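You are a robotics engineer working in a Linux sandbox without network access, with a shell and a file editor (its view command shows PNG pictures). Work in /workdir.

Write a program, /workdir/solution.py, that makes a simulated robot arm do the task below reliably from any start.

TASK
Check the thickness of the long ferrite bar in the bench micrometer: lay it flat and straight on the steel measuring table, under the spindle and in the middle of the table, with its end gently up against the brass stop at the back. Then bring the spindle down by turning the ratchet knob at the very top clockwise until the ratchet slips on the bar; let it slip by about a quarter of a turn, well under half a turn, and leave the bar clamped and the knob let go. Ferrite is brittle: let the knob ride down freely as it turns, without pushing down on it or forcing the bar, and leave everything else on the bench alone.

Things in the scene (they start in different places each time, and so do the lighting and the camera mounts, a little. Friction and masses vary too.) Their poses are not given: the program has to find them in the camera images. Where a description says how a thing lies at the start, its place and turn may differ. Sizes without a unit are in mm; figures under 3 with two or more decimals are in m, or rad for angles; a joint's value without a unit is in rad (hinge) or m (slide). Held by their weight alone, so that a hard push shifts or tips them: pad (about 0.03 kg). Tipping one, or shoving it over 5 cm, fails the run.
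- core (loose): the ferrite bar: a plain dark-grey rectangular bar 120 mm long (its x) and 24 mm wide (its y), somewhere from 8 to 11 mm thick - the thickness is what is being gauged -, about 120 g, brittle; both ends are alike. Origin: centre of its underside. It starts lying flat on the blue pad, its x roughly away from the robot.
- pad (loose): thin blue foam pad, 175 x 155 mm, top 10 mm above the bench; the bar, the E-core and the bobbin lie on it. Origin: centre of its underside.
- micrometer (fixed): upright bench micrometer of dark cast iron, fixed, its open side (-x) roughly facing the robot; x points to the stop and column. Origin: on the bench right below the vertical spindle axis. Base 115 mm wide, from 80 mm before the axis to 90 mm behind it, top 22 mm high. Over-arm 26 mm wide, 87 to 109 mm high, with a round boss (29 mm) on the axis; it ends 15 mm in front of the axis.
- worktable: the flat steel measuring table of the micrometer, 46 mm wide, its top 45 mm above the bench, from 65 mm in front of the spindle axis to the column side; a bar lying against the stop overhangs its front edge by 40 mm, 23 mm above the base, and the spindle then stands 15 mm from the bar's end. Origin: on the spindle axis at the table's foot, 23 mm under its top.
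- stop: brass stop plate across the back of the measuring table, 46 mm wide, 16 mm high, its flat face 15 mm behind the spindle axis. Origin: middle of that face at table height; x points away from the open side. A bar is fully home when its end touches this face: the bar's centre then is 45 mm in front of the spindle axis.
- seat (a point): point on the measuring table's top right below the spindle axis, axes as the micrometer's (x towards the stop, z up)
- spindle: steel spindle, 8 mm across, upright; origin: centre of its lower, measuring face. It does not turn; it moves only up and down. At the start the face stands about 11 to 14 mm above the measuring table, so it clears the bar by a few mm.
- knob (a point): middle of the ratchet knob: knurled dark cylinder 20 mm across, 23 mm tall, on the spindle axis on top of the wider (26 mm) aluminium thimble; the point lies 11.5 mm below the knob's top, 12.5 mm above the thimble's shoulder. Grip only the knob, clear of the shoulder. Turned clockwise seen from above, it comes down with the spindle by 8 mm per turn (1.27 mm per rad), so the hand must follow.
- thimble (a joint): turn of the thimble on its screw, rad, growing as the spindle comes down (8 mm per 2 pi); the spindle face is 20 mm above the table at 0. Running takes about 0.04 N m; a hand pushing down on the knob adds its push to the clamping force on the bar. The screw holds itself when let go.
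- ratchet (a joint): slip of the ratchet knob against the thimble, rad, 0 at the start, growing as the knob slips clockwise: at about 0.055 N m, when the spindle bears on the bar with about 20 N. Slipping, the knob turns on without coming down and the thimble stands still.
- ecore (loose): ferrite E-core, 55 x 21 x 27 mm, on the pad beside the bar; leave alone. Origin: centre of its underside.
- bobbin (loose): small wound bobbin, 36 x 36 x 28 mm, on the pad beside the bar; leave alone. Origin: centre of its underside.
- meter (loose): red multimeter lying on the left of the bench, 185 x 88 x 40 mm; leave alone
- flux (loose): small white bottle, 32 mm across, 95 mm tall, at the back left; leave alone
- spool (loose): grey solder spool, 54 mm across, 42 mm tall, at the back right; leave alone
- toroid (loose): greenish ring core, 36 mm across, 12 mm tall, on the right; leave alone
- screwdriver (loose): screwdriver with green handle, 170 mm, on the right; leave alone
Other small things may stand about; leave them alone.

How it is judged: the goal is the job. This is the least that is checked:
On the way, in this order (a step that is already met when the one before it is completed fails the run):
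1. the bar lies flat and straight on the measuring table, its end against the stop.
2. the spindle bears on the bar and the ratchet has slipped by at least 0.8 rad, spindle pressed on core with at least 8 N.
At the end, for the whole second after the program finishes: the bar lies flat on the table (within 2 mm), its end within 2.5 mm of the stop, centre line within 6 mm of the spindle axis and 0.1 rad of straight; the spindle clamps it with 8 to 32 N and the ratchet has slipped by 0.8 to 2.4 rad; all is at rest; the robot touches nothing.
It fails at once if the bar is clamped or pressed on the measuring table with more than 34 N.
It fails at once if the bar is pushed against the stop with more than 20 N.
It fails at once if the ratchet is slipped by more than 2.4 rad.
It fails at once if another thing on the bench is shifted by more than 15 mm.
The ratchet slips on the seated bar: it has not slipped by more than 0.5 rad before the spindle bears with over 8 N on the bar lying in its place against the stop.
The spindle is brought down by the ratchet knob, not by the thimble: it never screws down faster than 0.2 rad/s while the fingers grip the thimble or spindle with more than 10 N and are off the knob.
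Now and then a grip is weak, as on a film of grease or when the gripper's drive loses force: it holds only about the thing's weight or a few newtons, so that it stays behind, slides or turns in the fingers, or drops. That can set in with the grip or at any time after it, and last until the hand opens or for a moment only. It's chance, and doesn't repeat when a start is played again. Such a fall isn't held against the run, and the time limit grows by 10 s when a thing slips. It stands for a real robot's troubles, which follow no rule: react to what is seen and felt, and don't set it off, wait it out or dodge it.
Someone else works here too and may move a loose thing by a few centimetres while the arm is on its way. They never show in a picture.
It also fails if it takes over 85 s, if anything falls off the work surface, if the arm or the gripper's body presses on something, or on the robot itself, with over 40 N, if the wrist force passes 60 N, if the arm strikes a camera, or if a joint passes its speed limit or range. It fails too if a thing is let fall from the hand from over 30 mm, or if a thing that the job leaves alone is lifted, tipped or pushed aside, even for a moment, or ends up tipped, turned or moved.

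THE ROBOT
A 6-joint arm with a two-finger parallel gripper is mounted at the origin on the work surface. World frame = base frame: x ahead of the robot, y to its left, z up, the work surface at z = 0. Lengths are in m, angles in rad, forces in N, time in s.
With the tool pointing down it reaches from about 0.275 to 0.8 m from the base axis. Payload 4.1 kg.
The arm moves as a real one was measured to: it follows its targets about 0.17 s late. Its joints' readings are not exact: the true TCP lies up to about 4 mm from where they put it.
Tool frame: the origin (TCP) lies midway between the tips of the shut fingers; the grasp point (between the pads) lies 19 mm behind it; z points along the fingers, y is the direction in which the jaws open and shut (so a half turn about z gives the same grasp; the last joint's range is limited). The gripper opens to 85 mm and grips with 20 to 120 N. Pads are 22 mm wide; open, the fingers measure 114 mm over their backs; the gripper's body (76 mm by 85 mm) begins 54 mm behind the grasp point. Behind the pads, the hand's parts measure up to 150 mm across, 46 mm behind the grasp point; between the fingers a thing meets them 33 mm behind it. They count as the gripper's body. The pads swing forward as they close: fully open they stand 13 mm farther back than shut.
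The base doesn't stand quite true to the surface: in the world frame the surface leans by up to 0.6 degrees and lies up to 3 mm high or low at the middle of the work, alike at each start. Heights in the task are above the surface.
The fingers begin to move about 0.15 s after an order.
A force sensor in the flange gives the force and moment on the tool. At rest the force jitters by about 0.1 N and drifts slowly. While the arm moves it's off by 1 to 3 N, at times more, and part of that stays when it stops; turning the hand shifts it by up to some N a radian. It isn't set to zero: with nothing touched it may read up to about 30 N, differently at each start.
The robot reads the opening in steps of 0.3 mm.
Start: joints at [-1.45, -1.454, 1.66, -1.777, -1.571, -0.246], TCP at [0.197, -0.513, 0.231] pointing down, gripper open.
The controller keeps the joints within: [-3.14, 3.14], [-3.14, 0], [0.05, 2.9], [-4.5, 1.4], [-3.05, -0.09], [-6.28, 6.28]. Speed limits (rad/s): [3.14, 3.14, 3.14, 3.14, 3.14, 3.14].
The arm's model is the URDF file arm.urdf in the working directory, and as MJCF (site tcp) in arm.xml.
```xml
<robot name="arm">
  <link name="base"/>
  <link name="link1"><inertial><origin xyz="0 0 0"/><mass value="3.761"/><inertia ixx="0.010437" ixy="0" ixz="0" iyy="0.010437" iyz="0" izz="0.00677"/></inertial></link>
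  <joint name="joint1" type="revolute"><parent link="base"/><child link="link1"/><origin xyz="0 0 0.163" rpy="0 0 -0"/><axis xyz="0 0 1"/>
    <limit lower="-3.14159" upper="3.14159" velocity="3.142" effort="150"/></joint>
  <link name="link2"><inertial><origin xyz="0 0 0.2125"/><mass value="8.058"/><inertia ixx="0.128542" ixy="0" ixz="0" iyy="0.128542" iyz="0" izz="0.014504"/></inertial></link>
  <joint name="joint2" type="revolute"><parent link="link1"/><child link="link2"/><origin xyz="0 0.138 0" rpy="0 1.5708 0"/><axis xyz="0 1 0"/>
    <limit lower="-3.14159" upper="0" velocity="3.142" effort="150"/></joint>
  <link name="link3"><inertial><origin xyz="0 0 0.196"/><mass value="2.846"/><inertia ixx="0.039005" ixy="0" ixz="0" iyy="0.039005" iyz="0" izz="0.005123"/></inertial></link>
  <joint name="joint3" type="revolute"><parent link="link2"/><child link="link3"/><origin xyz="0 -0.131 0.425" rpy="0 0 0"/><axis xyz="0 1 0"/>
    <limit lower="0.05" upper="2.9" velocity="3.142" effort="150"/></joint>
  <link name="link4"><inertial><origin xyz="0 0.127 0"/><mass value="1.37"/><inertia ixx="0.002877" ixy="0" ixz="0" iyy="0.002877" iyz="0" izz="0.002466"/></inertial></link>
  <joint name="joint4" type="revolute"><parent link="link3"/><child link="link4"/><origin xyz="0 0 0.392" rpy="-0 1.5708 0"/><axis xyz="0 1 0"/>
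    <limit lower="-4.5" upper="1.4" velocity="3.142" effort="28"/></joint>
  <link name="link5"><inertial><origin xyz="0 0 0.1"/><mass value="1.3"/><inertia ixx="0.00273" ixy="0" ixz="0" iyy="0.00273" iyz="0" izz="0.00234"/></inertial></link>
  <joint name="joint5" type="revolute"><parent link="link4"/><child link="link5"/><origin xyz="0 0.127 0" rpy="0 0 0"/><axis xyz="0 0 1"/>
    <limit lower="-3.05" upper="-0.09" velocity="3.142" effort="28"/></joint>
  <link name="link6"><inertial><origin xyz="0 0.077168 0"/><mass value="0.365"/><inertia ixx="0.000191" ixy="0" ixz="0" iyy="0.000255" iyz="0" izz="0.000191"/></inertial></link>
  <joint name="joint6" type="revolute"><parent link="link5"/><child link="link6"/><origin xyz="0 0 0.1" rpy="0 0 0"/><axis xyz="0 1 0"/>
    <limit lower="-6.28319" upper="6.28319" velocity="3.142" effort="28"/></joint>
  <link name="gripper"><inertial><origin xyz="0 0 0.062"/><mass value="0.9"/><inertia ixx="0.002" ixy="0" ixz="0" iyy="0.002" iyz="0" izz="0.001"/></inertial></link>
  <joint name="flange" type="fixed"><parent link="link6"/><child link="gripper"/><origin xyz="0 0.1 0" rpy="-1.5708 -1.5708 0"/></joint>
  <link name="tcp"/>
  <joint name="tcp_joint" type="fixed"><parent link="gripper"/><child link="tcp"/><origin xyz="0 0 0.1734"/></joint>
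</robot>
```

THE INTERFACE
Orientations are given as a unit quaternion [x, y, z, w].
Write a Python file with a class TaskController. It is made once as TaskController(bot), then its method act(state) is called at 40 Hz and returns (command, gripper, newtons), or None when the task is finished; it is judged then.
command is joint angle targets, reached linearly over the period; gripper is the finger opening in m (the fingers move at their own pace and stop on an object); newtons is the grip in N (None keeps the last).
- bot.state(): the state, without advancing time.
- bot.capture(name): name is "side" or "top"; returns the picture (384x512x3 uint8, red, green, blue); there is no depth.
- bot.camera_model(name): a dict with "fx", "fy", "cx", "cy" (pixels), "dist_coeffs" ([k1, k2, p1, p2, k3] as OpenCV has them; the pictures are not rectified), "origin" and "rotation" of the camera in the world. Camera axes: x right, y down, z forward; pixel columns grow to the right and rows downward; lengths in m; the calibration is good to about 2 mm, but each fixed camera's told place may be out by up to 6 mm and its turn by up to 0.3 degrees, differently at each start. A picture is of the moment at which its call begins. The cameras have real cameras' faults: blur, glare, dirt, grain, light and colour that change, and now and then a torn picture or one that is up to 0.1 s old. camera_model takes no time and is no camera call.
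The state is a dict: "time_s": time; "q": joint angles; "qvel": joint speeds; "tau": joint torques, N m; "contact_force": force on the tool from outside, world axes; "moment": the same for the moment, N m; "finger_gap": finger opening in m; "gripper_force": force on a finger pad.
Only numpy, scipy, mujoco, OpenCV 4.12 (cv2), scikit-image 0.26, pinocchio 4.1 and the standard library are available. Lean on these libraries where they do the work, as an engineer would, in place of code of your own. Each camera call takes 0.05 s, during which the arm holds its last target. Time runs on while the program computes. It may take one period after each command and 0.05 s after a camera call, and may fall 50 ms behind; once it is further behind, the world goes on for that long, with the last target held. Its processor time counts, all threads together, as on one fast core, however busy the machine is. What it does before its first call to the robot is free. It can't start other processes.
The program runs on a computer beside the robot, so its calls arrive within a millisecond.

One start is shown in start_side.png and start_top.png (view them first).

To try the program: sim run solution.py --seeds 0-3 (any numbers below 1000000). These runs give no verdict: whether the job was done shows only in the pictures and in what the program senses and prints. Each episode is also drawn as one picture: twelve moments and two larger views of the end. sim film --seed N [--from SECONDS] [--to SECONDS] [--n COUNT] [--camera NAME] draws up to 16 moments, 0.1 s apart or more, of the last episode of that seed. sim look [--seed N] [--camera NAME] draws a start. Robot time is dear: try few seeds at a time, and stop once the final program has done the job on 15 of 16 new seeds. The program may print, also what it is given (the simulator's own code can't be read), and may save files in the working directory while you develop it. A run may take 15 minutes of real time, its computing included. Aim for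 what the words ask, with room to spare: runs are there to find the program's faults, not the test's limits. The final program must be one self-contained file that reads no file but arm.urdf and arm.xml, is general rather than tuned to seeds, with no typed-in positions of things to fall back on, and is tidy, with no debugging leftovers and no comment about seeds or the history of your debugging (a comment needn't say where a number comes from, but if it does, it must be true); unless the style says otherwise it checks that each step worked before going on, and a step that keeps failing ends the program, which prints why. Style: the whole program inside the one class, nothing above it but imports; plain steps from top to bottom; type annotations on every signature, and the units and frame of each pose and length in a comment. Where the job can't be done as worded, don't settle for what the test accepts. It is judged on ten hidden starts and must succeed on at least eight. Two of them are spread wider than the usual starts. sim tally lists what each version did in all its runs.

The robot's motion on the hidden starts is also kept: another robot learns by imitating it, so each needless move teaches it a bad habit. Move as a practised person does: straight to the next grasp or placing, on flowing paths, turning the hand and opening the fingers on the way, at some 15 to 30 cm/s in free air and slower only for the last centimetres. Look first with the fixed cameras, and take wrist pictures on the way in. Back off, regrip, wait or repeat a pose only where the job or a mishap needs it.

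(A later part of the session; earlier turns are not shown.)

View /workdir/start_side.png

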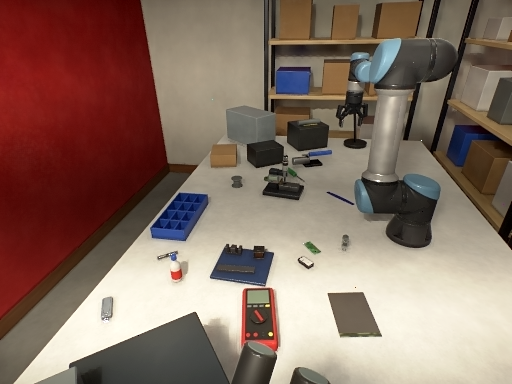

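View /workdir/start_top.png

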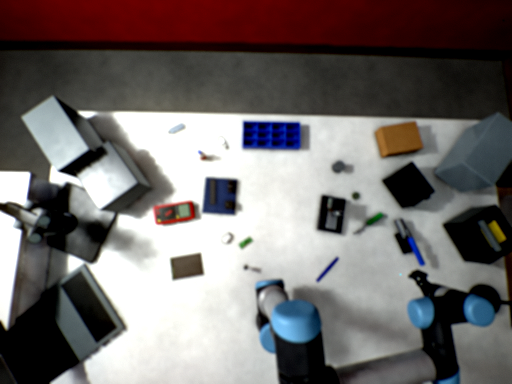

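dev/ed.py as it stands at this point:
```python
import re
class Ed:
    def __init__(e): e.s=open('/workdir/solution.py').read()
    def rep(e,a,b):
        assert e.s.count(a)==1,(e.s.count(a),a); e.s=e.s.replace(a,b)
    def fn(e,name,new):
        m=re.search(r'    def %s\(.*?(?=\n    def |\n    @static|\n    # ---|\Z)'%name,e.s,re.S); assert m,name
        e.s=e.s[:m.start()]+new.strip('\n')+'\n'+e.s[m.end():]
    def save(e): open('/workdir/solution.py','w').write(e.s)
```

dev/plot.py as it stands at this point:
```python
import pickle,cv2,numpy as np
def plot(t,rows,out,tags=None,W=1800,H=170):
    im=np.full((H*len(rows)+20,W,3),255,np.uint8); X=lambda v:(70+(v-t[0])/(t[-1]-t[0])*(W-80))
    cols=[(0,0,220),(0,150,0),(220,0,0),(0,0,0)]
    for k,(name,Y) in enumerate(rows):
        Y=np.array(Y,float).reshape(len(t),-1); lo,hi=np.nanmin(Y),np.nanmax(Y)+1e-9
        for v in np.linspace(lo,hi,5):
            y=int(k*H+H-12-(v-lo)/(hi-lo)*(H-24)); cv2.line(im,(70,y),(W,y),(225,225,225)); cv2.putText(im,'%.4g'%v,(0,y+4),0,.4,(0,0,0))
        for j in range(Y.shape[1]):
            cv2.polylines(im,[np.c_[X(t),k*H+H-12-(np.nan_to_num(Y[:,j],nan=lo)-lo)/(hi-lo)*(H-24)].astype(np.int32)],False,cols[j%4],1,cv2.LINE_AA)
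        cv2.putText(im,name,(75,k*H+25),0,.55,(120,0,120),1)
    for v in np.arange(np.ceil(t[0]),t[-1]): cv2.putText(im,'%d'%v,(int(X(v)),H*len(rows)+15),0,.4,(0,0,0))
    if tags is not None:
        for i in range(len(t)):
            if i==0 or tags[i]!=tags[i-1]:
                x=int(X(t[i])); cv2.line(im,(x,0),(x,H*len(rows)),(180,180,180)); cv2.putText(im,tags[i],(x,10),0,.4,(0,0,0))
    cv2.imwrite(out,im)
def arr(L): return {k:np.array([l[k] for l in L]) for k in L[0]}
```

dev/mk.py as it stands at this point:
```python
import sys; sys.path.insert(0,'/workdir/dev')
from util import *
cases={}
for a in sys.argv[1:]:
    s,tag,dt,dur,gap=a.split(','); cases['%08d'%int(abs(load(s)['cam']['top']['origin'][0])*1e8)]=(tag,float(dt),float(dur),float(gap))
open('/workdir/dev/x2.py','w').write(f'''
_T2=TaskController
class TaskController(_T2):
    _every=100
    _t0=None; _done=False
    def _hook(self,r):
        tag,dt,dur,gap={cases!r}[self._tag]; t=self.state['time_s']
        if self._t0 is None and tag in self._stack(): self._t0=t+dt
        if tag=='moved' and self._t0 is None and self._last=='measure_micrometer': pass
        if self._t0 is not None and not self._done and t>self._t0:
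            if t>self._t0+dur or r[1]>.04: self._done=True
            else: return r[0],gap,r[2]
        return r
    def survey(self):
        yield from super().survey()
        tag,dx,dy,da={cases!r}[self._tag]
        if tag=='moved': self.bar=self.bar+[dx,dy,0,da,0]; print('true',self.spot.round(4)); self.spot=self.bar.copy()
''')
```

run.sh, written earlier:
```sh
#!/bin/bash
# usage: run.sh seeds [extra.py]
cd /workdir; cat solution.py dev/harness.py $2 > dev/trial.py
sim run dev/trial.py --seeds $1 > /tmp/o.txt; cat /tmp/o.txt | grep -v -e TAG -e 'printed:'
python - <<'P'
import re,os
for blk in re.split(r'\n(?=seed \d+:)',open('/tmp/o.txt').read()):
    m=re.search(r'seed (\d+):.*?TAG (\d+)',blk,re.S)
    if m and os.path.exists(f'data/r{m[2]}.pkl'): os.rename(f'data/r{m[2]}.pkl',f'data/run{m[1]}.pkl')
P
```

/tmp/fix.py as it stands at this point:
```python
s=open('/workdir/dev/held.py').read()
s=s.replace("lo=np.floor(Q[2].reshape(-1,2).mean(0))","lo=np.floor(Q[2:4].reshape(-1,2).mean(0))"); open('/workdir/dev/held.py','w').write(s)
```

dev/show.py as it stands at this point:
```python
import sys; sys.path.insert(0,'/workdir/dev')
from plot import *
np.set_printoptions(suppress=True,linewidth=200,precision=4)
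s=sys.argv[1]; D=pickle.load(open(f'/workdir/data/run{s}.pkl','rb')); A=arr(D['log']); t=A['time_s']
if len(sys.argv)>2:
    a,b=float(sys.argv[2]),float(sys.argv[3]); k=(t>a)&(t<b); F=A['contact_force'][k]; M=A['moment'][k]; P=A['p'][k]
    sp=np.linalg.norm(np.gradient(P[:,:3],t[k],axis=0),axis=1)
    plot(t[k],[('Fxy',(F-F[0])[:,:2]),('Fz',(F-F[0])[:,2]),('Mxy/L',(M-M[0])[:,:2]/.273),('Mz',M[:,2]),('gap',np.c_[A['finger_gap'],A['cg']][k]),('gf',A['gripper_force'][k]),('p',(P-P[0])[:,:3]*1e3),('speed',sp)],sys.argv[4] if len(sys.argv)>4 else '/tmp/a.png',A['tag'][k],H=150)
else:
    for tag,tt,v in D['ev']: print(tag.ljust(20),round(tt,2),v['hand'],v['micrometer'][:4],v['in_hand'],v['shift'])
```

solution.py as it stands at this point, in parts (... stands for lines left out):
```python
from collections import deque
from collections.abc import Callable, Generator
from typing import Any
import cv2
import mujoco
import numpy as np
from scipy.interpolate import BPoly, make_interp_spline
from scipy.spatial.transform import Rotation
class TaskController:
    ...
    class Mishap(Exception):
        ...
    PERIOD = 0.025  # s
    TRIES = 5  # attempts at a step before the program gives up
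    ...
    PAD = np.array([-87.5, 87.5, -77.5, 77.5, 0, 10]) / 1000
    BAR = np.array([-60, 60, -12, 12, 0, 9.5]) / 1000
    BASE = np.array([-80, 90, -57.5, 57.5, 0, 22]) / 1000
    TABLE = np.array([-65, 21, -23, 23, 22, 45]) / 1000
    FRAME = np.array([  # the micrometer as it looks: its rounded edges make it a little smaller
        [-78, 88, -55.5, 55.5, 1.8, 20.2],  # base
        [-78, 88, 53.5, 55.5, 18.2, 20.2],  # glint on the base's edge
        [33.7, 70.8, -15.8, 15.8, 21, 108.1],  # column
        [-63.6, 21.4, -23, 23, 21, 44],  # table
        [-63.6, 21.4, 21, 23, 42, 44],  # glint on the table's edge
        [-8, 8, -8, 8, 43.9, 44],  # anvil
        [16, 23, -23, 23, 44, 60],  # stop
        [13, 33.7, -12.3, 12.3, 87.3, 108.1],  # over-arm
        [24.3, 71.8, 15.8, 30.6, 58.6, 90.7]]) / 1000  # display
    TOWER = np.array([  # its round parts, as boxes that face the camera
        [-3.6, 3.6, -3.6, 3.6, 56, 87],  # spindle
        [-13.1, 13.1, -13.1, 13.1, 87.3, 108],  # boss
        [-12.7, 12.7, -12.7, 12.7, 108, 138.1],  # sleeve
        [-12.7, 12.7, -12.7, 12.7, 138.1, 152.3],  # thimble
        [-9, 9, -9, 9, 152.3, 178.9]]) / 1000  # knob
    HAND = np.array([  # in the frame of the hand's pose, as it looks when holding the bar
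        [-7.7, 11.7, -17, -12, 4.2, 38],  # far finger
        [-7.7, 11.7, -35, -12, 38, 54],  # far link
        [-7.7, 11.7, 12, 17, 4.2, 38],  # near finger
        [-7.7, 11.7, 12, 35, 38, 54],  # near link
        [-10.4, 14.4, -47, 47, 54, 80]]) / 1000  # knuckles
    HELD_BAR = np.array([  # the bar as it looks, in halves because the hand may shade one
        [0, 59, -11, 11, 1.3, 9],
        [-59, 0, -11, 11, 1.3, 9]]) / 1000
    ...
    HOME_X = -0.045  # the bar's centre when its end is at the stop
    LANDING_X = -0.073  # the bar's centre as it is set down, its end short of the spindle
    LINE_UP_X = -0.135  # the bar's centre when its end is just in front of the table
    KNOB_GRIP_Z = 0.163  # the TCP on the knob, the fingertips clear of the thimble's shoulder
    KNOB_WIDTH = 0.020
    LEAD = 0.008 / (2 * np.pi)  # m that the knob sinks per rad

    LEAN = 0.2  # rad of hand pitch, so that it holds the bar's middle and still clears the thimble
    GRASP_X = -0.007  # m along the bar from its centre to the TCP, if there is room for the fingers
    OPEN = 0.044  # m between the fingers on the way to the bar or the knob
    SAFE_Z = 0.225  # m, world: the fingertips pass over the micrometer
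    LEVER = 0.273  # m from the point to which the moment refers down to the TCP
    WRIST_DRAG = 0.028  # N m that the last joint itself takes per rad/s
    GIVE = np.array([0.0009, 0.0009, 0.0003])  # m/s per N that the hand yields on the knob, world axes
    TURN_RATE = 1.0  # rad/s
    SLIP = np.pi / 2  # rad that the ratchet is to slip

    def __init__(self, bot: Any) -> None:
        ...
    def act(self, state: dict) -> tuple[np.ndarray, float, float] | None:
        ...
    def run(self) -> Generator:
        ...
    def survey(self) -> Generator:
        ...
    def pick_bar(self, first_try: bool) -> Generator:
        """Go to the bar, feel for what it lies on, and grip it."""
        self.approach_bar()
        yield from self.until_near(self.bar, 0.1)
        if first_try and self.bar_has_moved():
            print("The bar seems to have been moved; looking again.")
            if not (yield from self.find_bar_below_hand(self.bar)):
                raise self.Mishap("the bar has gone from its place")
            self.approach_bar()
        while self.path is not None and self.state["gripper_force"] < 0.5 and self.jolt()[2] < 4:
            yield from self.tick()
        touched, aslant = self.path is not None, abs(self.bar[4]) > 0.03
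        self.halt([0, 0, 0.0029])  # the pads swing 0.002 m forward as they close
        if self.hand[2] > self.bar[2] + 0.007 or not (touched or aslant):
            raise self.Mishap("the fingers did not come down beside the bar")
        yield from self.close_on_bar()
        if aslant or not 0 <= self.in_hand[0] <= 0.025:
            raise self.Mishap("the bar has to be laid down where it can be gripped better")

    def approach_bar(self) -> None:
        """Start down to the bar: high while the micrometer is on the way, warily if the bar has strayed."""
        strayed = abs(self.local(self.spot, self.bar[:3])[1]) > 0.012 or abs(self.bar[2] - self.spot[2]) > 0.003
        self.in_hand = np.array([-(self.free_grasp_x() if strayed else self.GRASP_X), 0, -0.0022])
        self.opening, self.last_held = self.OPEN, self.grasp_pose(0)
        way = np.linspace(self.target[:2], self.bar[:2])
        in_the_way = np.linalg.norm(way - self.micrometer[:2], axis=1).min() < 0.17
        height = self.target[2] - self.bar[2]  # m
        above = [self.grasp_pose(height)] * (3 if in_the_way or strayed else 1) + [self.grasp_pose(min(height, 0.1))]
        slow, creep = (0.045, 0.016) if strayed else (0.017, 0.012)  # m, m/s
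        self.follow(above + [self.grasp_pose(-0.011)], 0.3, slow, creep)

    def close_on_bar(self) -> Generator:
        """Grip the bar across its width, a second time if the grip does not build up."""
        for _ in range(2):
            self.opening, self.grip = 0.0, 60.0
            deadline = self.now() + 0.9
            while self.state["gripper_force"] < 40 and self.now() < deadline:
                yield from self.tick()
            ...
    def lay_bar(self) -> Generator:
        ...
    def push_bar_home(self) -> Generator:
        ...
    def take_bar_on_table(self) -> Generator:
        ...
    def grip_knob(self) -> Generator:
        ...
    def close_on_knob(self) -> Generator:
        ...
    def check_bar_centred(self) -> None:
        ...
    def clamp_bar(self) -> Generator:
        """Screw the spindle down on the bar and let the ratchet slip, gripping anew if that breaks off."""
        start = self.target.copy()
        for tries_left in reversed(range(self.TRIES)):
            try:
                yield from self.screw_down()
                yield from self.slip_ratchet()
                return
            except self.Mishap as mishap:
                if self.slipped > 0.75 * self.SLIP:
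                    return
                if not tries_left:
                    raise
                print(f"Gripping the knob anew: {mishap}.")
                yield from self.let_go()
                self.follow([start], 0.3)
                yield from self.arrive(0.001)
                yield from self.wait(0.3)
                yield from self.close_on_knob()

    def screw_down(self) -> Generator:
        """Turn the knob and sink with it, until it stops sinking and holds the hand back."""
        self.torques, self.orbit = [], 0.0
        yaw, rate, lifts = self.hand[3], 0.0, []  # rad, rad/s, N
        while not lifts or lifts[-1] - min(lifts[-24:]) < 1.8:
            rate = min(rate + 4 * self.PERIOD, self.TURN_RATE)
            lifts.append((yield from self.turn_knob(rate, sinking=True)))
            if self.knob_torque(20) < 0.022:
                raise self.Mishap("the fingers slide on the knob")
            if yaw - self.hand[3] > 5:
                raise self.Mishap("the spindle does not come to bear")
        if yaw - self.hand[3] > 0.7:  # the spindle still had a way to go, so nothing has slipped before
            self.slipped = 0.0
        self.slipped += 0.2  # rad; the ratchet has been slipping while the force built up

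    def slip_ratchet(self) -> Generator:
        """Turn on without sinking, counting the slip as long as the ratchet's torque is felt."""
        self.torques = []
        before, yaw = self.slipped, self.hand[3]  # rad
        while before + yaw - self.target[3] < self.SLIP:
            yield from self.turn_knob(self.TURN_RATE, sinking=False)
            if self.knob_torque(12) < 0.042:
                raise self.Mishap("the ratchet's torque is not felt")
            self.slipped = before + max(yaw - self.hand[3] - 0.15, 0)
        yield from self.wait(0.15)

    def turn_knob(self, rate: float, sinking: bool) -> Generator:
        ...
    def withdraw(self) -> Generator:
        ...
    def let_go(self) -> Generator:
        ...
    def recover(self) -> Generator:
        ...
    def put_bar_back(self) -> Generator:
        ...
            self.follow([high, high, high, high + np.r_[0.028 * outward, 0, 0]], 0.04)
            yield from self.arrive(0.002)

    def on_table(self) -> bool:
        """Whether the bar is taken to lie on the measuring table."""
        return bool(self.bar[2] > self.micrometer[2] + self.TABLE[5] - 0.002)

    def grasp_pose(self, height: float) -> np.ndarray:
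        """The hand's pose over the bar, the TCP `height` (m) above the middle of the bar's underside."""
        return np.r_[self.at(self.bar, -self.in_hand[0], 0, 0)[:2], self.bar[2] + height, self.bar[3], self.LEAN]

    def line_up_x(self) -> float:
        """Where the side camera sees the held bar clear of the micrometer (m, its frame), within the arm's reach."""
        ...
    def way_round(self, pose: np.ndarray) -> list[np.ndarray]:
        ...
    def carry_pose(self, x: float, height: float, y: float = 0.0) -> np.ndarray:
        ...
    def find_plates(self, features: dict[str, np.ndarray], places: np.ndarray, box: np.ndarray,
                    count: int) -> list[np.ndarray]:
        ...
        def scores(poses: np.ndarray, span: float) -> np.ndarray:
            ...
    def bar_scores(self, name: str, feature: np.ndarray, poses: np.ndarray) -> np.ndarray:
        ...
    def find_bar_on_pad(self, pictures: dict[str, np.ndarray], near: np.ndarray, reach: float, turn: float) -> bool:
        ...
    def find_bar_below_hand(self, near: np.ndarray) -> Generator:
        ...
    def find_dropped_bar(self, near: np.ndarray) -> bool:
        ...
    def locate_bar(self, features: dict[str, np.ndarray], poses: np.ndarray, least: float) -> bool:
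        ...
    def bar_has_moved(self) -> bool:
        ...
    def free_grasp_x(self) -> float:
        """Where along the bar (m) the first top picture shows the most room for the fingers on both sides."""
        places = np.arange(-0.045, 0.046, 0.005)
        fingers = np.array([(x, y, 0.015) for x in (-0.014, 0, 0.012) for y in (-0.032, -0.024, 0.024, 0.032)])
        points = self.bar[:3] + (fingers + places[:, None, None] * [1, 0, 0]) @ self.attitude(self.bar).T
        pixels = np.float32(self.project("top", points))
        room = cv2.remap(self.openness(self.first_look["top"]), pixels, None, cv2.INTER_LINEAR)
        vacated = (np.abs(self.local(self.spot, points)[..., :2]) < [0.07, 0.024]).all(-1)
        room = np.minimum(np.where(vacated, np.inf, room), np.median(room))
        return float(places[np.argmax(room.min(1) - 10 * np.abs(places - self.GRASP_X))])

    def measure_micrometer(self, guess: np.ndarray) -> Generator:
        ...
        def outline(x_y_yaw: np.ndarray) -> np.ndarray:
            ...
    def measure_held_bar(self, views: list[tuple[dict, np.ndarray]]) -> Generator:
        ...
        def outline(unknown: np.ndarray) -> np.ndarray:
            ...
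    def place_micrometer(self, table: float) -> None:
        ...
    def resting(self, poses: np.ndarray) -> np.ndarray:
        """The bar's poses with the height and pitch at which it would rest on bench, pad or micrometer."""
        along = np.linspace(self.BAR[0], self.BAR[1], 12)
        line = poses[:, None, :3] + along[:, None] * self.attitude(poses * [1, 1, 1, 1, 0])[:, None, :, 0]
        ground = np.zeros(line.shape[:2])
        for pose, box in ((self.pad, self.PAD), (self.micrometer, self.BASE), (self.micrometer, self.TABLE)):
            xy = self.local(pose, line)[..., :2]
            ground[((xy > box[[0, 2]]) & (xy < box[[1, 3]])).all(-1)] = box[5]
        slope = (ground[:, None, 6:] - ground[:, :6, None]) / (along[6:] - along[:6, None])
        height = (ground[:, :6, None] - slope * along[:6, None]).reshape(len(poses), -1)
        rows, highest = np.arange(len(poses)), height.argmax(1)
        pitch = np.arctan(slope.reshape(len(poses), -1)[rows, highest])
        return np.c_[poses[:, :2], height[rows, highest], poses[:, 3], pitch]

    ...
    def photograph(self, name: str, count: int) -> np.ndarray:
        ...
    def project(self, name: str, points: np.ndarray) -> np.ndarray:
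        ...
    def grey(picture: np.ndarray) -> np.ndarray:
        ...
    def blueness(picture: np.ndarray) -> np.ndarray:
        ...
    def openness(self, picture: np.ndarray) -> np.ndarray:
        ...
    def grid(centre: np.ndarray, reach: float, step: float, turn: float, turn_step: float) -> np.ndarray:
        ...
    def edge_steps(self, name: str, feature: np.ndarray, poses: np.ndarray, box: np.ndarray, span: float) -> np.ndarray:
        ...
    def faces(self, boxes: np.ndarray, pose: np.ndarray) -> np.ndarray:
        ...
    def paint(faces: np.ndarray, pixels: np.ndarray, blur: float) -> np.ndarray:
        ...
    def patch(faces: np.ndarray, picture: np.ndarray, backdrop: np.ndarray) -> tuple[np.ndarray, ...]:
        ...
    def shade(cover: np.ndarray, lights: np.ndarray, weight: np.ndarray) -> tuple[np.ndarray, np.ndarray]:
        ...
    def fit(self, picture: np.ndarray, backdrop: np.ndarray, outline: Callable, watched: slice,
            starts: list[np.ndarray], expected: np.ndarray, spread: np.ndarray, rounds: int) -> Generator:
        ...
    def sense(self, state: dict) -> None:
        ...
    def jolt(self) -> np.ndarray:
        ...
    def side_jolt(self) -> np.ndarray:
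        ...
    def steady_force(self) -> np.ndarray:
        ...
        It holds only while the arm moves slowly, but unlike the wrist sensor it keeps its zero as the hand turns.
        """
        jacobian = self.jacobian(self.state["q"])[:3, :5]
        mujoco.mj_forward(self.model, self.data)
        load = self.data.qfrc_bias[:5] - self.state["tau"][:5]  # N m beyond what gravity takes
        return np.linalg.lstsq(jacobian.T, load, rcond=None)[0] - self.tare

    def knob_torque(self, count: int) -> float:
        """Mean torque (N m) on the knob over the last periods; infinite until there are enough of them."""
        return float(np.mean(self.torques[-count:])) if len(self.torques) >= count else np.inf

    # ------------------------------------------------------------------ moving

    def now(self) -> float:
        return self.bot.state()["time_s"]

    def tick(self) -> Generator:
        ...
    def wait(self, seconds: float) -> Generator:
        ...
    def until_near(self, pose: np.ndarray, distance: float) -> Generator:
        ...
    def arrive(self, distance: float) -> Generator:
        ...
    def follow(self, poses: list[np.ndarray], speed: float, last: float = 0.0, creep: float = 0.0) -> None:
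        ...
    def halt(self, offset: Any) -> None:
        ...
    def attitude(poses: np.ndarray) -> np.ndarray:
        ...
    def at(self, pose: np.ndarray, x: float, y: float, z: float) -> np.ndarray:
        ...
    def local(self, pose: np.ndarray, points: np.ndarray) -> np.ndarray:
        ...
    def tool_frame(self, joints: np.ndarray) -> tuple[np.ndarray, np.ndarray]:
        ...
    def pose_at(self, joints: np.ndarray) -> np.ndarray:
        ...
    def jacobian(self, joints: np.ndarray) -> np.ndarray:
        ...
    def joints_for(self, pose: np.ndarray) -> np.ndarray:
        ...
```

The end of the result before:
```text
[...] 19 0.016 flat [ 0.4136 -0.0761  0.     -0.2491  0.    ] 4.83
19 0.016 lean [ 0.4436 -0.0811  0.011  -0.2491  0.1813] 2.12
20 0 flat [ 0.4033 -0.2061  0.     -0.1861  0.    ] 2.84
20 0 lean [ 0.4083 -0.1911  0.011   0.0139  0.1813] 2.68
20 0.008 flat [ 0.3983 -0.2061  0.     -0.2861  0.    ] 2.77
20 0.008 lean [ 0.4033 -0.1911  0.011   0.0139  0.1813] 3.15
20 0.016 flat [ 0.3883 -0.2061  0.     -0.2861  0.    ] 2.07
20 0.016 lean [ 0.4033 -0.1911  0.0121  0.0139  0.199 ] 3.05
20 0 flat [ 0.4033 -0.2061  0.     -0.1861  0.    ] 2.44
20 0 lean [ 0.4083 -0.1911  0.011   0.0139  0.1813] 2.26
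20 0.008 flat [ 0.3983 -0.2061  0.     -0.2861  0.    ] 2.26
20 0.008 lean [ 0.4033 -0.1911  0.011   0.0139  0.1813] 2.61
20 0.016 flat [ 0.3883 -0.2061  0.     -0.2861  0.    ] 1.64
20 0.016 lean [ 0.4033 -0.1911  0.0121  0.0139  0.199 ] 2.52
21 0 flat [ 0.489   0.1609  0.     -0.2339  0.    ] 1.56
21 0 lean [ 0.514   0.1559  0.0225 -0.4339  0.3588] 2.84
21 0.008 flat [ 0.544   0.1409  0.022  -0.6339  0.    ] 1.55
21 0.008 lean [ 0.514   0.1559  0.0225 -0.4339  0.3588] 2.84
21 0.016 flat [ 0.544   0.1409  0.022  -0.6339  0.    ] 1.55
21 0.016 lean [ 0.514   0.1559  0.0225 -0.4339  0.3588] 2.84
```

```bash
cd /workdir && cp solution.py dev/v12.py && python - <<'P'
import sys; sys.path.insert(0,'dev')
from ed import Ed
e=Ed()
e.rep('''    OPEN = 0.044  # m between the fingers on the way to the bar or the knob
''','''    OPEN = 0.044  # m between the fingers on the way to the bar or the knob
    WIDE = 0.064  # m, likewise to a bar that has fallen off the pad and whose pose is less sure
''')
e.rep('''        self.halt([0, 0, 0.0029])  # the pads swing 0.002 m forward as they close
        if self.hand[2] > self.bar[2] + 0.007 or not (touched or aslant):
''','''        self.halt([0, 0, self.swing() + 0.0009])
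        if self.target[2] > self.bar[2] + 0.01 or not (touched or aslant):
''')
e.fn('approach_bar','''
    def approach_bar(self) -> None:
        """Start down to the bar: high while the micrometer is on the way, warily if the bar has strayed."""
        fallen = abs(self.bar[2] - self.spot[2]) > 0.003
        strayed = fallen or abs(self.local(self.spot, self.bar[:3])[1]) > 0.012
        self.opening = self.WIDE if fallen else self.OPEN
        self.in_hand = np.array([-(self.free_grasp_x() if strayed else self.GRASP_X), 0, -0.0022])
        self.last_held = self.grasp_pose(0)
        way = np.linspace(self.target[:2], self.bar[:2])
        in_the_way = np.linalg.norm(way - self.micrometer[:2], axis=1).min() < 0.17
        height = self.target[2] - self.bar[2]  # m
        above = [self.grasp_pose(height)] * (3 if in_the_way or strayed else 1) + [self.grasp_pose(min(height, 0.1))]
        self.follow(above + [self.grasp_pose(-0.009 - self.swing())], 0.3, 0.043 if strayed else 0.017, 0.012)
''')
e.rep('''    def grasp_pose(self''','''    def swing(self) -> float:
        """How far (m) the pads will swing forward as they close on the bar from the present opening."""
        return float(np.interp(self.opening, [self.OPEN, self.WIDE], [0.002, 0.0063]))

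    def grasp_pose(self''')
e.rep('''        fingers = np.array([(x, y, 0.015) for x in (-0.014, 0, 0.012) for y in (-0.032, -0.024, 0.024, 0.032)])
''','''        fingers = np.array([(x, side * (self.opening / 2 + y), 0.015)
                            for x in (-0.014, 0, 0.012) for y in (0.002, 0.01) for side in (-1, 1)])
''')
e.rep('''            ground[((xy > box[[0, 2]]) & (xy < box[[1, 3]])).all(-1)] = box[5]''',
'''            ground[((xy > box[[0, 2]] - 0.008) & (xy < box[[1, 3]] + 0.008)).all(-1)] = box[5]''')
e.rep('''        """The bar's poses with the height and pitch at which it would rest on bench, pad or micrometer."""''',
'''        """The bar's poses with the height and pitch at which it would rest on bench, pad or micrometer.

        Pad and micrometer are taken a little larger than they are, so that a bar caught on an edge is among them.
        """''')
e.fn('knob_torque','''
    def knob_torque(self, count: int) -> float:
        """Trimmed mean torque (N m) on the knob over the last periods; infinite until there are enough of them."""
        return float(np.sort(self.torques[-count:])[2:-2].mean()) if len(self.torques) >= count else np.inf
''')
e.save()
P
python - <<'P'
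import sys; sys.path.insert(0,'/workdir/dev')
from plot import *
for s in list(range(4,20))+[22]:
    try: D=pickle.load(open(f'/workdir/data/run{s}.pkl','rb'))
    except: continue
    A=arr(D['log']); T=A['tau'][:,5]-.028*A['qvel'][:,5]; o=[s]
    for tag,n in (('screw_down',20),('slip_ratchet',12)):
        k=np.nonzero(A['tag']==tag)[0]
        if tag=='slip_ratchet': k=k[:-6]
        if len(k)>n:
            w=np.lib.stride_tricks.sliding_window_view(T[k[1:]],n); o+=[tag,w.mean(1).min().round(3),np.sort(w,1)[:,2:-2].mean(1).min().round(3)]
    print(*o)
P
```

```text
4 screw_down 0.068 0.068 slip_ratchet 0.089 0.088
5 screw_down 0.021 0.021 slip_ratchet 0.054 0.054
6 screw_down 0.037 0.037 slip_ratchet 0.06 0.062
7 screw_down 0.033 0.032 slip_ratchet 0.054 0.056
8 screw_down 0.037 0.037 slip_ratchet 0.054 0.053
9 screw_down 0.033 0.033 slip_ratchet 0.055 0.056
10 screw_down 0.033 0.033 slip_ratchet 0.058 0.057
11 screw_down 0.034 0.034 slip_ratchet 0.057 0.057
12 screw_down 0.035 0.035 slip_ratchet 0.06 0.059
13 screw_down 0.035 0.035 slip_ratchet 0.059 0.058
14 screw_down 0.033 0.032 slip_ratchet 0.056 0.054
15 screw_down 0.032 0.031 slip_ratchet 0.057 0.056
16 screw_down 0.034 0.034 slip_ratchet 0.056 0.057
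17 screw_down 0.035 0.035 slip_ratchet 0.052 0.051
18 screw_down 0.034 0.034 slip_ratchet 0.058 0.058
19 screw_down 0.035 0.035 slip_ratchet 0.056 0.055
22 screw_down 0.033 0.035 slip_ratchet 0.054 0.052
```

```bash
cd /workdir && python - <<'P'
import sys; sys.path.insert(0,'/workdir/dev')
from plot import *
np.set_printoptions(suppress=True,linewidth=220,precision=3)
for s in (4,5):
    D=pickle.load(open(f'/workdir/data/run{s}.pkl','rb'))
    A=arr(D['log']); T=A['tau'][:,5]-.028*A['qvel'][:,5]
    print([(e[0],round(e[1],2)) for e in D['ev']])
    k=np.nonzero(A['tag']=='screw_down')[0]
    for i in range(k[0],k[-1],8): print(round(A['time_s'][i],2),A['tag'][i],T[i:i+8].mean().round(3),A['qvel'][i:i+8,5].mean().round(2),end=' | ')
    print()
P
python dev/mk.py 20,measure_held_bar,0.1,0.15,0.028 1,moved,0.0,0.028,0.15 2,moved,0.03,-0.005,0; dev/run.sh 20 dev/x2.py
```

```text
[('measure_micrometer', 0.0), ('pick_bar', 0.82), ('close_on_bar', 4.58), ('lay_bar', 4.9), ('measure_held_bar', 7.88), ('lay_bar', 8.62), ('push_bar_home', 9.43), ('let_go', 11.22), ('grip_knob', 11.5), ('close_on_knob', 12.95), ('screw_down', 14.25), ('slip_ratchet', 17.5), ('let_go', 18.93), ('withdraw', 19.2), ('end', 19.9)]
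14.25 screw_down 0.276 0.06 | 14.45 screw_down 0.682 0.57 | 14.65 screw_down 0.216 0.93 | 14.85 screw_down 0.084 0.99 | 15.05 screw_down 0.077 1.0 | 15.25 screw_down 0.074 1.0 | 15.45 screw_down 0.073 1.0 | 15.65 screw_down 0.067 0.99 | 15.85 screw_down 0.077 0.99 | 16.05 screw_down 0.073 0.99 | 16.25 screw_down 0.072 0.99 | 16.45 screw_down 0.078 0.99 | 16.65 screw_down 0.07 0.99 | 16.85 screw_down 0.067 0.99 | 17.05 screw_down 0.076 0.99 | 17.25 screw_down 0.099 0.98 | 17.45 screw_down 0.098 0.98 | 
[('measure_micrometer', 0.0), ('pick_bar', 0.86), ('close_on_bar', 5.41), ('lay_bar', 5.73), ('measure_held_bar', 8.41), ('lay_bar', 9.16), ('push_bar_home', 10.88), ('let_go', 13.31), ('grip_knob', 13.58), ('close_on_knob', 15.03), ('screw_down', 16.58), ('let_go', 19.21), ('clamp_bar', 19.48), ('close_on_knob', 21.58), ('screw_down', 22.86), ('slip_ratchet', 23.68), ('let_go', 25.11), ('withdraw', 25.38), ('end', 26.08)]
16.58 screw_down 0.273 0.07 | 16.78 screw_down 0.667 0.57 | 16.98 screw_down 0.193 0.93 | 17.18 screw_down 0.058 0.99 | 17.38 screw_down 0.041 1.0 | 17.58 screw_down 0.038 1.0 | 17.78 screw_down 0.04 1.0 | 17.98 screw_down 0.029 1.0 | 18.18 screw_down 0.029 0.99 | 18.38 screw_down 0.034 0.99 | 18.58 screw_down 0.029 0.99 | 18.78 screw_down 0.03 0.99 | 18.98 screw_down 0.02 0.99 | 19.18 screw_down -1.384 0.35 | 19.38 let_go 0.2 -0.15 | 19.58 clamp_bar -0.665 -0.37 | 19.78 clamp_bar -0.949 -1.17 | 19.98 clamp_bar -0.38 -1.82 | 20.18 clamp_bar -0.052 -1.97 | 20.38 clamp_bar -0.003 -1.99 | 20.58 clamp_bar 0.325 -1.87 | 20.78 clamp_bar 0.605 -1.4 | 20.98 clamp_bar 0.638 -0.82 | 21.18 clamp_bar 0.481 -0.26 | 21.38 clamp_bar 0.085 -0.04 | 21.58 close_on_knob 0.005 -0.0 | 21.78 close_on_knob 0.008 -0.0 | 21.98 close_on_knob -0.002 -0.0 | 22.18 close_on_knob 0.003 0.0 | 22.38 close_on_knob -0.003 0.0 | 22.58 close_on_knob -0.011 -0.0 | 22.78 close_on_knob 0.079 0.01 | 22.98 screw_down 0.676 0.34 | 23.18 screw_down 0.357 0.85 | 23.38 screw_down 0.108 0.98 | 23.58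 screw_down 0.07 1.0 | 
seed 20: ran (43.24 s, 1.34 s of it while the program computed)
  peaks (forces smoothed over 0.04 s; joint_speed as a share of its limit): {'wrist_N': 8.37, 'joint_speed': 0.31}
    Trying again: the bar slipped in the fingers.
    Trying again: the fingers did not close on the bar's width.
    Trying again: the fingers did not close on the bar's width.
    Trying again: the fingers did not close on the bar's width.
    Giving up: the fingers did not close on the bar's width.
seed 20 drawn, picture: /workdir/pics/film_58_20.png
1 run
```

```bash
cd /workdir && python - <<'P'
import sys; sys.path.insert(0,'/workdir/dev')
from plot import *
np.set_printoptions(suppress=True,linewidth=220,precision=4)
D=pickle.load(open(f'/workdir/data/run20.pkl','rb')); A=arr(D['log'])
for e in D['ev']: print('  ',e[0],round(e[1],2),e[2]['bar'],e[2]['hand'])
k=np.nonzero((A['tag']=='close_on_bar')&(A['time_s']>10))[0][0]
for i in range(k-3,k+45,2): print(round(A['time_s'][i],2),A['tag'][i],A['p'][i],round(A['finger_gap'][i],4),round(A['gripper_force'][i],1),A['contact_force'][i].round(1))
P
sim film --seed 20 --from 15 --to 19 --n 8 --camera side
```

```text
   measure_micrometer 0.0 [0.5406 0.0824 0.01   0.2437 0.    ] [ 0.1972 -0.5134  0.2313 -1.204   0.    ]
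   pick_bar 0.83 [0.5406 0.0824 0.01   0.2437 0.    ] [ 0.1973 -0.5134  0.2313 -1.204   0.    ]
   close_on_bar 5.16 [0.5406 0.0824 0.01   0.2437 0.    ] [0.5339 0.0807 0.0071 0.2437 0.2   ]
   lay_bar 5.48 [0.5406 0.0824 0.01   0.2437 0.    ] [0.5341 0.0807 0.01   0.2437 0.2009]
   measure_held_bar 7.43 [0.5406 0.0824 0.01   0.2437 0.    ] [ 0.3882 -0.1755  0.0651  0.0139  0.1996]
   recover 7.93 [0.5406 0.0824 0.01   0.2437 0.    ] [ 0.3983 -0.1811  0.0638  0.0139  0.2   ]
   let_go 8.23 [0.5406 0.0824 0.01   0.2437 0.    ] [ 0.411  -0.1808  0.0621  0.0141  0.2001]
   recover 8.66 [0.5406 0.0824 0.01   0.2437 0.    ] [ 0.4122 -0.1808  0.0619  0.014   0.2   ]
   pick_bar 10.48 [ 0.4044 -0.1967  0.011  -0.0152  0.1813] [ 0.25   -0.3572  0.225   0.0135  0.1999]
   close_on_bar 15.4 [ 0.4044 -0.1967  0.011  -0.0152  0.1813] [ 0.3996 -0.1966  0.0153 -0.0151  0.2001]
   recover 16.3 [ 0.4044 -0.1967  0.011  -0.0152  0.1813] [ 0.3996 -0.1966  0.0182 -0.0151  0.2002]
   let_go 16.6 [ 0.4044 -0.1967  0.011  -0.0152  0.1813] [ 0.3996 -0.1966  0.0182 -0.0151  0.2002]
   recover 17.02 [ 0.4044 -0.1967  0.011  -0.0152  0.1813] [ 0.3995 -0.1966  0.0182 -0.0152  0.2001]
   pick_bar 18.98 [ 0.4031 -0.1967  0.011  -0.0293  0.1813] [ 0.2425 -0.3714  0.225  -0.0155  0.1999]
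   close_on_bar 23.93 [ 0.4031 -0.1967  0.011  -0.0293  0.1813] [ 0.3982 -0.1966  0.0152 -0.0293  0.2001]
   recover 24.83 [ 0.4031 -0.1967  0.011  -0.0293  0.1813] [ 0.3983 -0.1966  0.0181 -0.0293  0.2001]
   let_go 25.16 [ 0.4031 -0.1967  0.011  -0.0293  0.1813] [ 0.3983 -0.1965  0.0181 -0.0293  0.2001]
   recover 25.58 [ 0.4031 -0.1967  0.011  -0.0293  0.1813] [ 0.3982 -0.1965  0.0181 -0.0293  0.2001]
   pick_bar 27.53 [ 0.4055 -0.1966  0.011  -0.0589  0.1813] [ 0.2414 -0.3708  0.225  -0.0296  0.1999]
   close_on_bar 32.44 [ 0.4055 -0.1966  0.011  -0.0589  0.1813] [ 0.4006 -0.1964  0.0156 -0.0589  0.2002]
   recover 33.34 [ 0.4055 -0.1966  0.011  -0.0589  0.1813] [ 0.4007 -0.1964  0.0185 -0.0588  0.2002]
   let_go 33.64 [ 0.4055 -0.1966  0.011  -0.0589  0.1813] [ 0.4006 -0.1964  0.0185 -0.0589  0.2001]
   recover 34.07 [ 0.4055 -0.1966  0.011  -0.0589  0.1813] [ 0.4006 -0.1964  0.0185 -0.0588  0.2002]
   pick_bar 36.02 [ 0.4057 -0.198   0.011  -0.0432  0.1813] [ 0.2436 -0.3717  0.225  -0.0593  0.1999]
   close_on_bar 40.94 [ 0.4057 -0.198   0.011  -0.0432  0.1813] [ 0.4008 -0.1978  0.0155 -0.0432  0.2001]
   end 41.84 [ 0.4057 -0.198   0.011  -0.0432  0.1813] [ 0.4009 -0.1978  0.0184 -0.0431  0.2002]
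15.32 pick_bar [ 0.3995 -0.1966  0.0161 -0.0152  0.2   ] 0.0439 0.0 [-0.4 -6.1 -0. ]
15.38 pick_bar [ 0.3995 -0.1966  0.0155 -0.0152  0.2   ] 0.0439 0.2 [-0.2 -6.4  0.5]
15.42 close_on_bar [ 0.3996 -0.1966  0.015  -0.0151  0.2004] 0.0439 4.4 [-2.4 -4.8  8.5]
15.48 close_on_bar [ 0.3997 -0.1967  0.0151 -0.0151  0.2006] 0.0439 2.6 [-1.2 -5.9  4.4]
15.52 close_on_bar [ 0.3995 -0.1966  0.0158 -0.0152  0.2001] 0.0439 0.0 [-0.5 -6.3 -0.3]
15.58 close_on_bar [ 0.3995 -0.1966  0.0166 -0.0151  0.2001] 0.0415 0.0 [-0.1 -6.1 -0.3]
15.62 close_on_bar [ 0.3996 -0.1966  0.0173 -0.0151  0.2002] 0.0344 0.0 [-0.8 -6.5 -0.5]
15.68 close_on_bar [ 0.3996 -0.1966  0.0177 -0.0151  0.2002] 0.0271 0.0 [-0.1 -6.5 -0.5]
15.72 close_on_bar [ 0.3996 -0.1966  0.0179 -0.0151  0.2002] 0.0195 0.0 [-0.3 -6.3 -0.5]
15.78 close_on_bar [ 0.3996 -0.1966  0.018  -0.0152  0.2002] 0.0119 0.0 [ 0.  -6.3 -0.3]
15.82 close_on_bar [ 0.3996 -0.1966  0.0181 -0.0151  0.2002] 0.0043 0.0 [-0.1 -6.1 -0.3]
15.88 close_on_bar [ 0.3996 -0.1966  0.0181 -0.0151  0.2002] 0.0003 0.0 [-0.1 -6.3 -0.1]
15.92 close_on_bar [ 0.3996 -0.1966  0.0181 -0.0151  0.2002] 0.0 0.0 [-0.3 -6.3 -0.2]
15.98 close_on_bar [ 0.3996 -0.1966  0.0181 -0.0151  0.2001] 0.0 0.0 [-0.2 -6.3 -0.1]
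16.02 close_on_bar [ 0.3996 -0.1966  0.0182 -0.0151  0.2002] 0.0 0.0 [-0.2 -6.5 -0.2]
16.08 close_on_bar [ 0.3996 -0.1966  0.0182 -0.0151  0.2002] 0.0 0.0 [-0.2 -6.3  0. ]
16.12 close_on_bar [ 0.3996 -0.1966  0.0182 -0.0151  0.2001] 0.0 0.0 [-0.1 -6.3 -0.2]
16.18 close_on_bar [ 0.3996 -0.1966  0.0182 -0.0152  0.2002] 0.0 0.0 [-0.2 -6.1 -0.1]
16.23 close_on_bar [ 0.3996 -0.1966  0.0182 -0.0151  0.2002] 0.0 0.0 [-0.1 -6.3  0. ]
16.27 close_on_bar [ 0.3996 -0.1966  0.0182 -0.0151  0.2002] 0.0 0.0 [-0.1 -6.3 -0. ]
16.32 recover [ 0.3996 -0.1966  0.0182 -0.0152  0.2001] 0.0 0.0 [-0.2 -6.4 -0.2]
16.38 recover [ 0.3995 -0.1966  0.0182 -0.0151  0.2001] 0.0 0.0 [-0.  -6.2 -0.2]
16.42 recover [ 0.3995 -0.1966  0.0182 -0.0152  0.2001] 0.0 0.0 [-0.2 -6.3 -0.3]
16.48 recover [ 0.3995 -0.1966  0.0182 -0.0152  0.2001] 0.0 0.0 [-0.1 -6.2 -0.1]
picture: /workdir/pics/part_2_20.png
```

```bash
cd /workdir && python - <<'P'
import sys; sys.path.insert(0,'dev')
from ed import Ed
e=Ed()
e.rep("fallen = abs(self.bar[2] - self.spot[2]) > 0.003","fallen = abs(self.bar[2] - self.spot[2]) > 0.003 or abs(self.bar[4]) > 0.03")
e.rep("WIDE = 0.064  # m, likewise to a bar that has fallen off the pad and whose pose is less sure","WIDE = 0.070  # m, likewise to a bar that has fallen off the pad and whose pose is less sure")
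e.rep("[0.002, 0.0063]","[0.002, 0.008]")
e.save()
P
dev/run.sh 20 dev/x2.py; dev/run.sh 1-2 dev/x2.py; python - <<'P'
import sys; sys.path.insert(0,'/workdir/dev')
from plot import *
np.set_printoptions(suppress=True,linewidth=220,precision=4)
for s in (20,1,2):
    D=pickle.load(open(f'/workdir/data/run{s}.pkl','rb')); A=arr(D['log']); print(s)
    for e in D['ev']: print('  ',e[0],round(e[1],2),e[2]['bar'],e[2]['hand'],e[2]['in_hand'])
P
```

```text
seed 20: ran (40.12 s, 0.44 s of it while the program computed)
  peaks (forces smoothed over 0.04 s; joint_speed as a share of its limit): {'wrist_N': 10.4, 'joint_speed': 0.29}
    Trying again: the bar slipped in the fingers.
    Trying again: the bar has to be laid down where it can be gripped better.
    Trying again: the fingers did not close on the bar's width.
    Trying again: the fingers did not close on the bar's width.
    Giving up: the fingers did not close on the bar's width.
seed 20 drawn, picture: /workdir/pics/film_59_20.png
1 run
seed 1: ran (26.1 s, 0.2 s of it while the program computed)
  peaks (forces smoothed over 0.04 s; joint_speed as a share of its limit): {'wrist_N': 5.48, 'joint_speed': 0.32}
    true [ 0.6599  0.1474  0.01   -0.1     0.    ]
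    The bar seems to have been moved; looking again.
seed 2: ran (24.84 s, 0.19 s of it while the program computed)
  peaks (forces smoothed over 0.04 s; joint_speed as a share of its limit): {'wrist_N': 7.57, 'joint_speed': 0.32}
    true [ 0.5352 -0.221   0.01   -1.0834  0.    ]
    The bar seems to have been moved; looking again.
seed 1 drawn, picture: /workdir/pics/film_61_1.png
seed 2 drawn, picture: /workdir/pics/film_61_2.png
2 run
20
   measure_micrometer 0.0 [0.5406 0.0824 0.01   0.2437 0.    ] [ 0.1972 -0.5134  0.2313 -1.204   0.    ] [0. 0. 0.]
   pick_bar 0.86 [0.5406 0.0824 0.01   0.2437 0.    ] [ 0.1973 -0.5134  0.2313 -1.204   0.    ] [ 0.007   0.     -0.0022]
   close_on_bar 5.18 [0.5406 0.0824 0.01   0.2437 0.    ] [0.5339 0.0807 0.0071 0.2437 0.2   ] [ 0.007   0.     -0.0022]
   lay_bar 5.51 [0.5406 0.0824 0.01   0.2437 0.    ] [0.5341 0.0807 0.01   0.2437 0.2009] [ 0.007   0.     -0.0022]
   measure_held_bar 7.46 [0.5406 0.0824 0.01   0.2437 0.    ] [ 0.3882 -0.1755  0.0651  0.0139  0.1996] [ 0.007   0.     -0.0022]
   recover 7.96 [0.5406 0.0824 0.01   0.2437 0.    ] [ 0.3983 -0.1811  0.0638  0.0139  0.2   ] [ 0.007   0.     -0.0022]
   let_go 8.26 [0.5406 0.0824 0.01   0.2437 0.    ] [ 0.411  -0.1808  0.0621  0.0141  0.2001] [ 0.007   0.     -0.0022]
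   recover 8.68 [0.5406 0.0824 0.01   0.2437 0.    ] [ 0.4122 -0.1808  0.0619  0.014   0.2   ] [ 0.007   0.     -0.0022]
   pick_bar 10.51 [ 0.4044 -0.1951  0.011  -0.016   0.1813] [ 0.25   -0.3572  0.225   0.0135  0.1999] [ 0.005   0.     -0.0022]
   close_on_bar 16.52 [ 0.4044 -0.1951  0.011  -0.016   0.1813] [ 0.3995 -0.195  -0.0041 -0.016   0.2   ] [ 0.005   0.     -0.0022]
   recover 17.02 [ 0.4044 -0.1951  0.011  -0.016   0.1813] [ 0.3996 -0.1951  0.0048 -0.0159  0.2004] [ 0.005   0.     -0.0022]
   put_bar_back 17.32 [0.5406 0.0824 0.01   0.2437 0.    ] [ 0.3997 -0.1952  0.005  -0.0159  0.2006] [ 0.005   0.     -0.0022]
   let_go 21.47 [0.5406 0.0824 0.01   0.2437 0.    ] [0.5358 0.0812 0.0152 0.2437 0.2   ] [ 0.005   0.     -0.0022]
   put_bar_back 21.74 [0.5406 0.0824 0.01   0.2437 0.    ] [0.5358 0.0812 0.0151 0.2437 0.2001] [ 0.005   0.     -0.0022]
   find_bar_below_hand 22.84 [0.5406 0.0824 0.01   0.2437 0.    ] [0.5294 0.1067 0.026  0.2438 0.2   ] [ 0.005   0.     -0.0022]
   pick_bar 23.57 [0.5408 0.0682 0.01   0.2437 0.    ] [0.5355 0.0837 0.0843 0.2437 0.2006] [ 0.005   0.     -0.0022]
   close_on_bar 26.82 [0.5408 0.0682 0.01   0.2437 0.    ] [0.536  0.067  0.0155 0.2437 0.2   ] [ 0.005   0.     -0.0022]
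   recover 27.72 [0.5408 0.0682 0.01   0.2437 0.    ] [0.536  0.067  0.0184 0.2437 0.2001] [ 0.005   0.     -0.0022]
   let_go 28.02 [0.5408 0.0682 0.01   0.2437 0.    ] [0.536  0.067  0.0184 0.2437 0.2   ] [ 0.005   0.     -0.0022]
   find_bar_below_hand 28.44 [0.5408 0.0682 0.01   0.2437 0.    ] [0.5359 0.067  0.0184 0.2437 0.2   ] [ 0.005   0.     -0.0022]
   pick_bar 29.17 [0.541  0.069  0.01   0.2137 0.    ] [0.5363 0.0669 0.0831 0.2438 0.2007] [ 0.005   0.     -0.0022]
   close_on_bar 32.37 [0.541  0.069  0.01   0.2137 0.    ] [0.5361 0.0679 0.0155 0.2137 0.2   ] [ 0.005   0.     -0.0022]
   recover 33.27 [0.541  0.069  0.01   0.2137 0.    ] [0.5361 0.0679 0.0184 0.2137 0.2   ] [ 0.005   0.     -0.0022]
   let_go 33.57 [0.541  0.069  0.01   0.2137 0.    ] [0.5361 0.0679 0.0184 0.2137 0.1999] [ 0.005   0.     -0.0022]
   find_bar_below_hand 33.99 [0.541  0.069  0.01   0.2137 0.    ] [0.5361 0.0679 0.0184 0.2137 0.2   ] [ 0.005   0.     -0.0022]
   pick_bar 34.72 [0.5411 0.0679 0.01   0.2137 0.    ] [0.5363 0.0679 0.0831 0.2138 0.2006] [ 0.005   0.     -0.0022]
   close_on_bar 37.92 [0.5411 0.0679 0.01   0.2137 0.    ] [0.5362 0.0668 0.0153 0.2137 0.2001] [ 0.005   0.     -0.0022]
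   end 38.82 [0.5411 0.0679 0.01   0.2137 0.    ] [0.5362 0.0668 0.0182 0.2137 0.2001] [ 0.005   0.     -0.0022]
1
   measure_micrometer 0.0 [ 0.6599  0.1474  0.01   -0.1     0.    ] [ 0.1973 -0.5134  0.2313 -1.204  -0.    ] [0. 0. 0.]
   pick_bar 0.85 [0.6599 0.1754 0.01   0.05   0.    ] [ 0.1972 -0.5134  0.2313 -1.2041  0.    ] [ 0.007   0.     -0.0022]
   find_bar_below_hand 4.25 [0.6599 0.1754 0.01   0.05   0.    ] [0.653  0.1742 0.1074 0.0483 0.1995] [ 0.007   0.     -0.0022]
   pick_bar 4.7 [ 0.6599  0.1484  0.01   -0.08    0.    ] [0.6587 0.1753 0.0839 0.05   0.2001] [ 0.005   0.     -0.0022]
   close_on_bar 8.8 [ 0.6599  0.1484  0.01   -0.08    0.    ] [ 0.6549  0.1488  0.0063 -0.08    0.2   ] [ 0.005   0.     -0.0022]
   lay_bar 9.12 [ 0.6599  0.1484  0.01   -0.08    0.    ] [ 0.6551  0.1488  0.0092 -0.08    0.2008] [ 0.005   0.     -0.0022]
   measure_held_bar 11.35 [ 0.6599  0.1484  0.01   -0.08    0.    ] [ 0.4774 -0.1318  0.0642  0.2896  0.1997] [ 0.005   0.     -0.0022]
   lay_bar 12.05 [ 0.6599  0.1484  0.01   -0.08    0.    ] [ 0.4993 -0.131   0.0613  0.2902  0.1997] [ 0.0096  0.     -0.0022]
   push_bar_home 13.38 [ 0.6599  0.1484  0.01   -0.08    0.    ] [ 0.5357 -0.1245  0.0436  0.2903  0.1999] [ 0.0096  0.     -0.0022]
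   let_go 16.18 [ 0.5722 -0.1148  0.0414  0.2903  0.    ] [ 0.5634 -0.1174  0.044   0.2902  0.1996] [ 0.0096  0.     -0.0022]
   grip_knob 16.45 [ 0.5722 -0.1148  0.0414  0.2903  0.    ] [ 0.5633 -0.1174  0.0441  0.2903  0.1996] [ 0.0096  0.     -0.0022]
   close_on_knob 17.9 [ 0.5722 -0.1148  0.0414  0.2903  0.    ] [ 0.6138 -0.1024  0.1595  0.2905  0.0016] [ 0.0096  0.     -0.0022]
   screw_down 19.4 [ 0.5722 -0.1148  0.0414  0.2903  0.    ] [ 0.6157 -0.1034  0.1597  0.2903  0.0002] [ 0.0096  0.     -0.0022]
   slip_ratchet 22.45 [ 0.5722 -0.1148  0.0414  0.2903  0.    ] [ 0.6154 -0.1033  0.1564 -2.4859 -0.0003] [ 0.0096  0.     -0.0022]
   let_go 23.82 [ 0.5722 -0.1148  0.0414  0.2903  0.    ] [ 0.6156 -0.1035  0.1565 -3.8299 -0.0001] [ 0.0096  0.     -0.0022]
   withdraw 24.1 [ 0.5722 -0.1148  0.0414  0.2903  0.    ] [ 0.6156 -0.1034  0.1564 -3.8702  0.    ] [ 0.0096  0.     -0.0022]
   end 24.8 [ 0.5722 -0.1148  0.0414  0.2903  0.    ] [ 0.6157 -0.1035  0.1997 -3.8722 -0.0005] [ 0.0096  0.     -0.0022]
2
   measure_micrometer 0.0 [ 0.5352 -0.221   0.01   -1.0834  0.    ] [ 0.1973 -0.5134  0.2313 -1.204  -0.    ] [0. 0. 0.]
   pick_bar 0.84 [ 0.5652 -0.226   0.01   -1.0834  0.    ] [ 0.1972 -0.5134  0.2313 -1.204  -0.    ] [ 0.007   0.     -0.0022]
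   find_bar_below_hand 2.82 [ 0.5652 -0.226   0.01   -1.0834  0.    ] [ 0.5487 -0.2315  0.1034 -1.0875  0.1924] [ 0.007   0.     -0.0022]
   pick_bar 3.27 [ 0.5352 -0.221   0.01   -1.1134  0.    ] [ 0.5644 -0.2252  0.0835 -1.0835  0.1999] [ 0.005   0.     -0.0022]
   close_on_bar 7.47 [ 0.5352 -0.221   0.01   -1.1134  0.    ] [ 0.533  -0.2165  0.0052 -1.1134  0.2002] [ 0.005   0.     -0.0022]
   lay_bar 7.79 [ 0.5352 -0.221   0.01   -1.1134  0.    ] [ 0.5332 -0.2167  0.008  -1.1135  0.2008] [ 0.005   0.     -0.0022]
   measure_held_bar 10.27 [ 0.5352 -0.221   0.01   -1.1134  0.    ] [ 0.4696  0.19    0.0631 -0.2389  0.1996] [ 0.005   0.     -0.0022]
   lay_bar 10.97 [ 0.5352 -0.221   0.01   -1.1134  0.    ] [ 0.4916  0.1901  0.0602 -0.2386  0.1997] [ 0.0057  0.     -0.0022]
   push_bar_home 12.34 [ 0.5352 -0.221   0.01   -1.1134  0.    ] [ 0.5569  0.1594  0.0449 -0.2387  0.1997] [ 0.0057  0.     -0.0022]
   let_go 14.82 [ 0.59    0.1533  0.0427 -0.2387  0.    ] [ 0.5832  0.1549  0.0454 -0.2386  0.1995] [ 0.0057  0.     -0.0022]
   grip_knob 15.09 [ 0.59    0.1533  0.0427 -0.2387  0.    ] [ 0.5831  0.1549  0.0454 -0.2386  0.1996] [ 0.0057  0.     -0.0022]
   close_on_knob 16.54 [ 0.59    0.1533  0.0427 -0.2387  0.    ] [ 0.6322  0.1429  0.1609 -0.2388  0.0016] [ 0.0057  0.     -0.0022]
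   screw_down 17.77 [ 0.59    0.1533  0.0427 -0.2387  0.    ] [ 0.6337  0.143   0.1609 -0.2386  0.0002] [ 0.0057  0.     -0.0022]
   slip_ratchet 21.19 [ 0.59    0.1533  0.0427 -0.2387  0.    ] [ 0.6313  0.1439  0.1571 -3.39   -0.0004] [ 0.0057  0.     -0.0022]
   let_go 22.57 [ 0.59    0.1533  0.0427 -0.2387  0.    ] [ 0.6323  0.1447  0.1572 -4.7338  0.0001] [ 0.0057  0.     -0.0022]
   withdraw 22.84 [ 0.59    0.1533  0.0427 -0.2387  0.    ] [ 0.6323  0.1447  0.1571 -4.7741  0.    ] [ 0.0057  0.     -0.0022]
   end 23.54 [ 0.59    0.1533  0.0427 -0.2387  0.    ] [ 0.6325  0.1447  0.2004 -4.7762  0.    ] [ 0.0057  0.     -0.0022]
```

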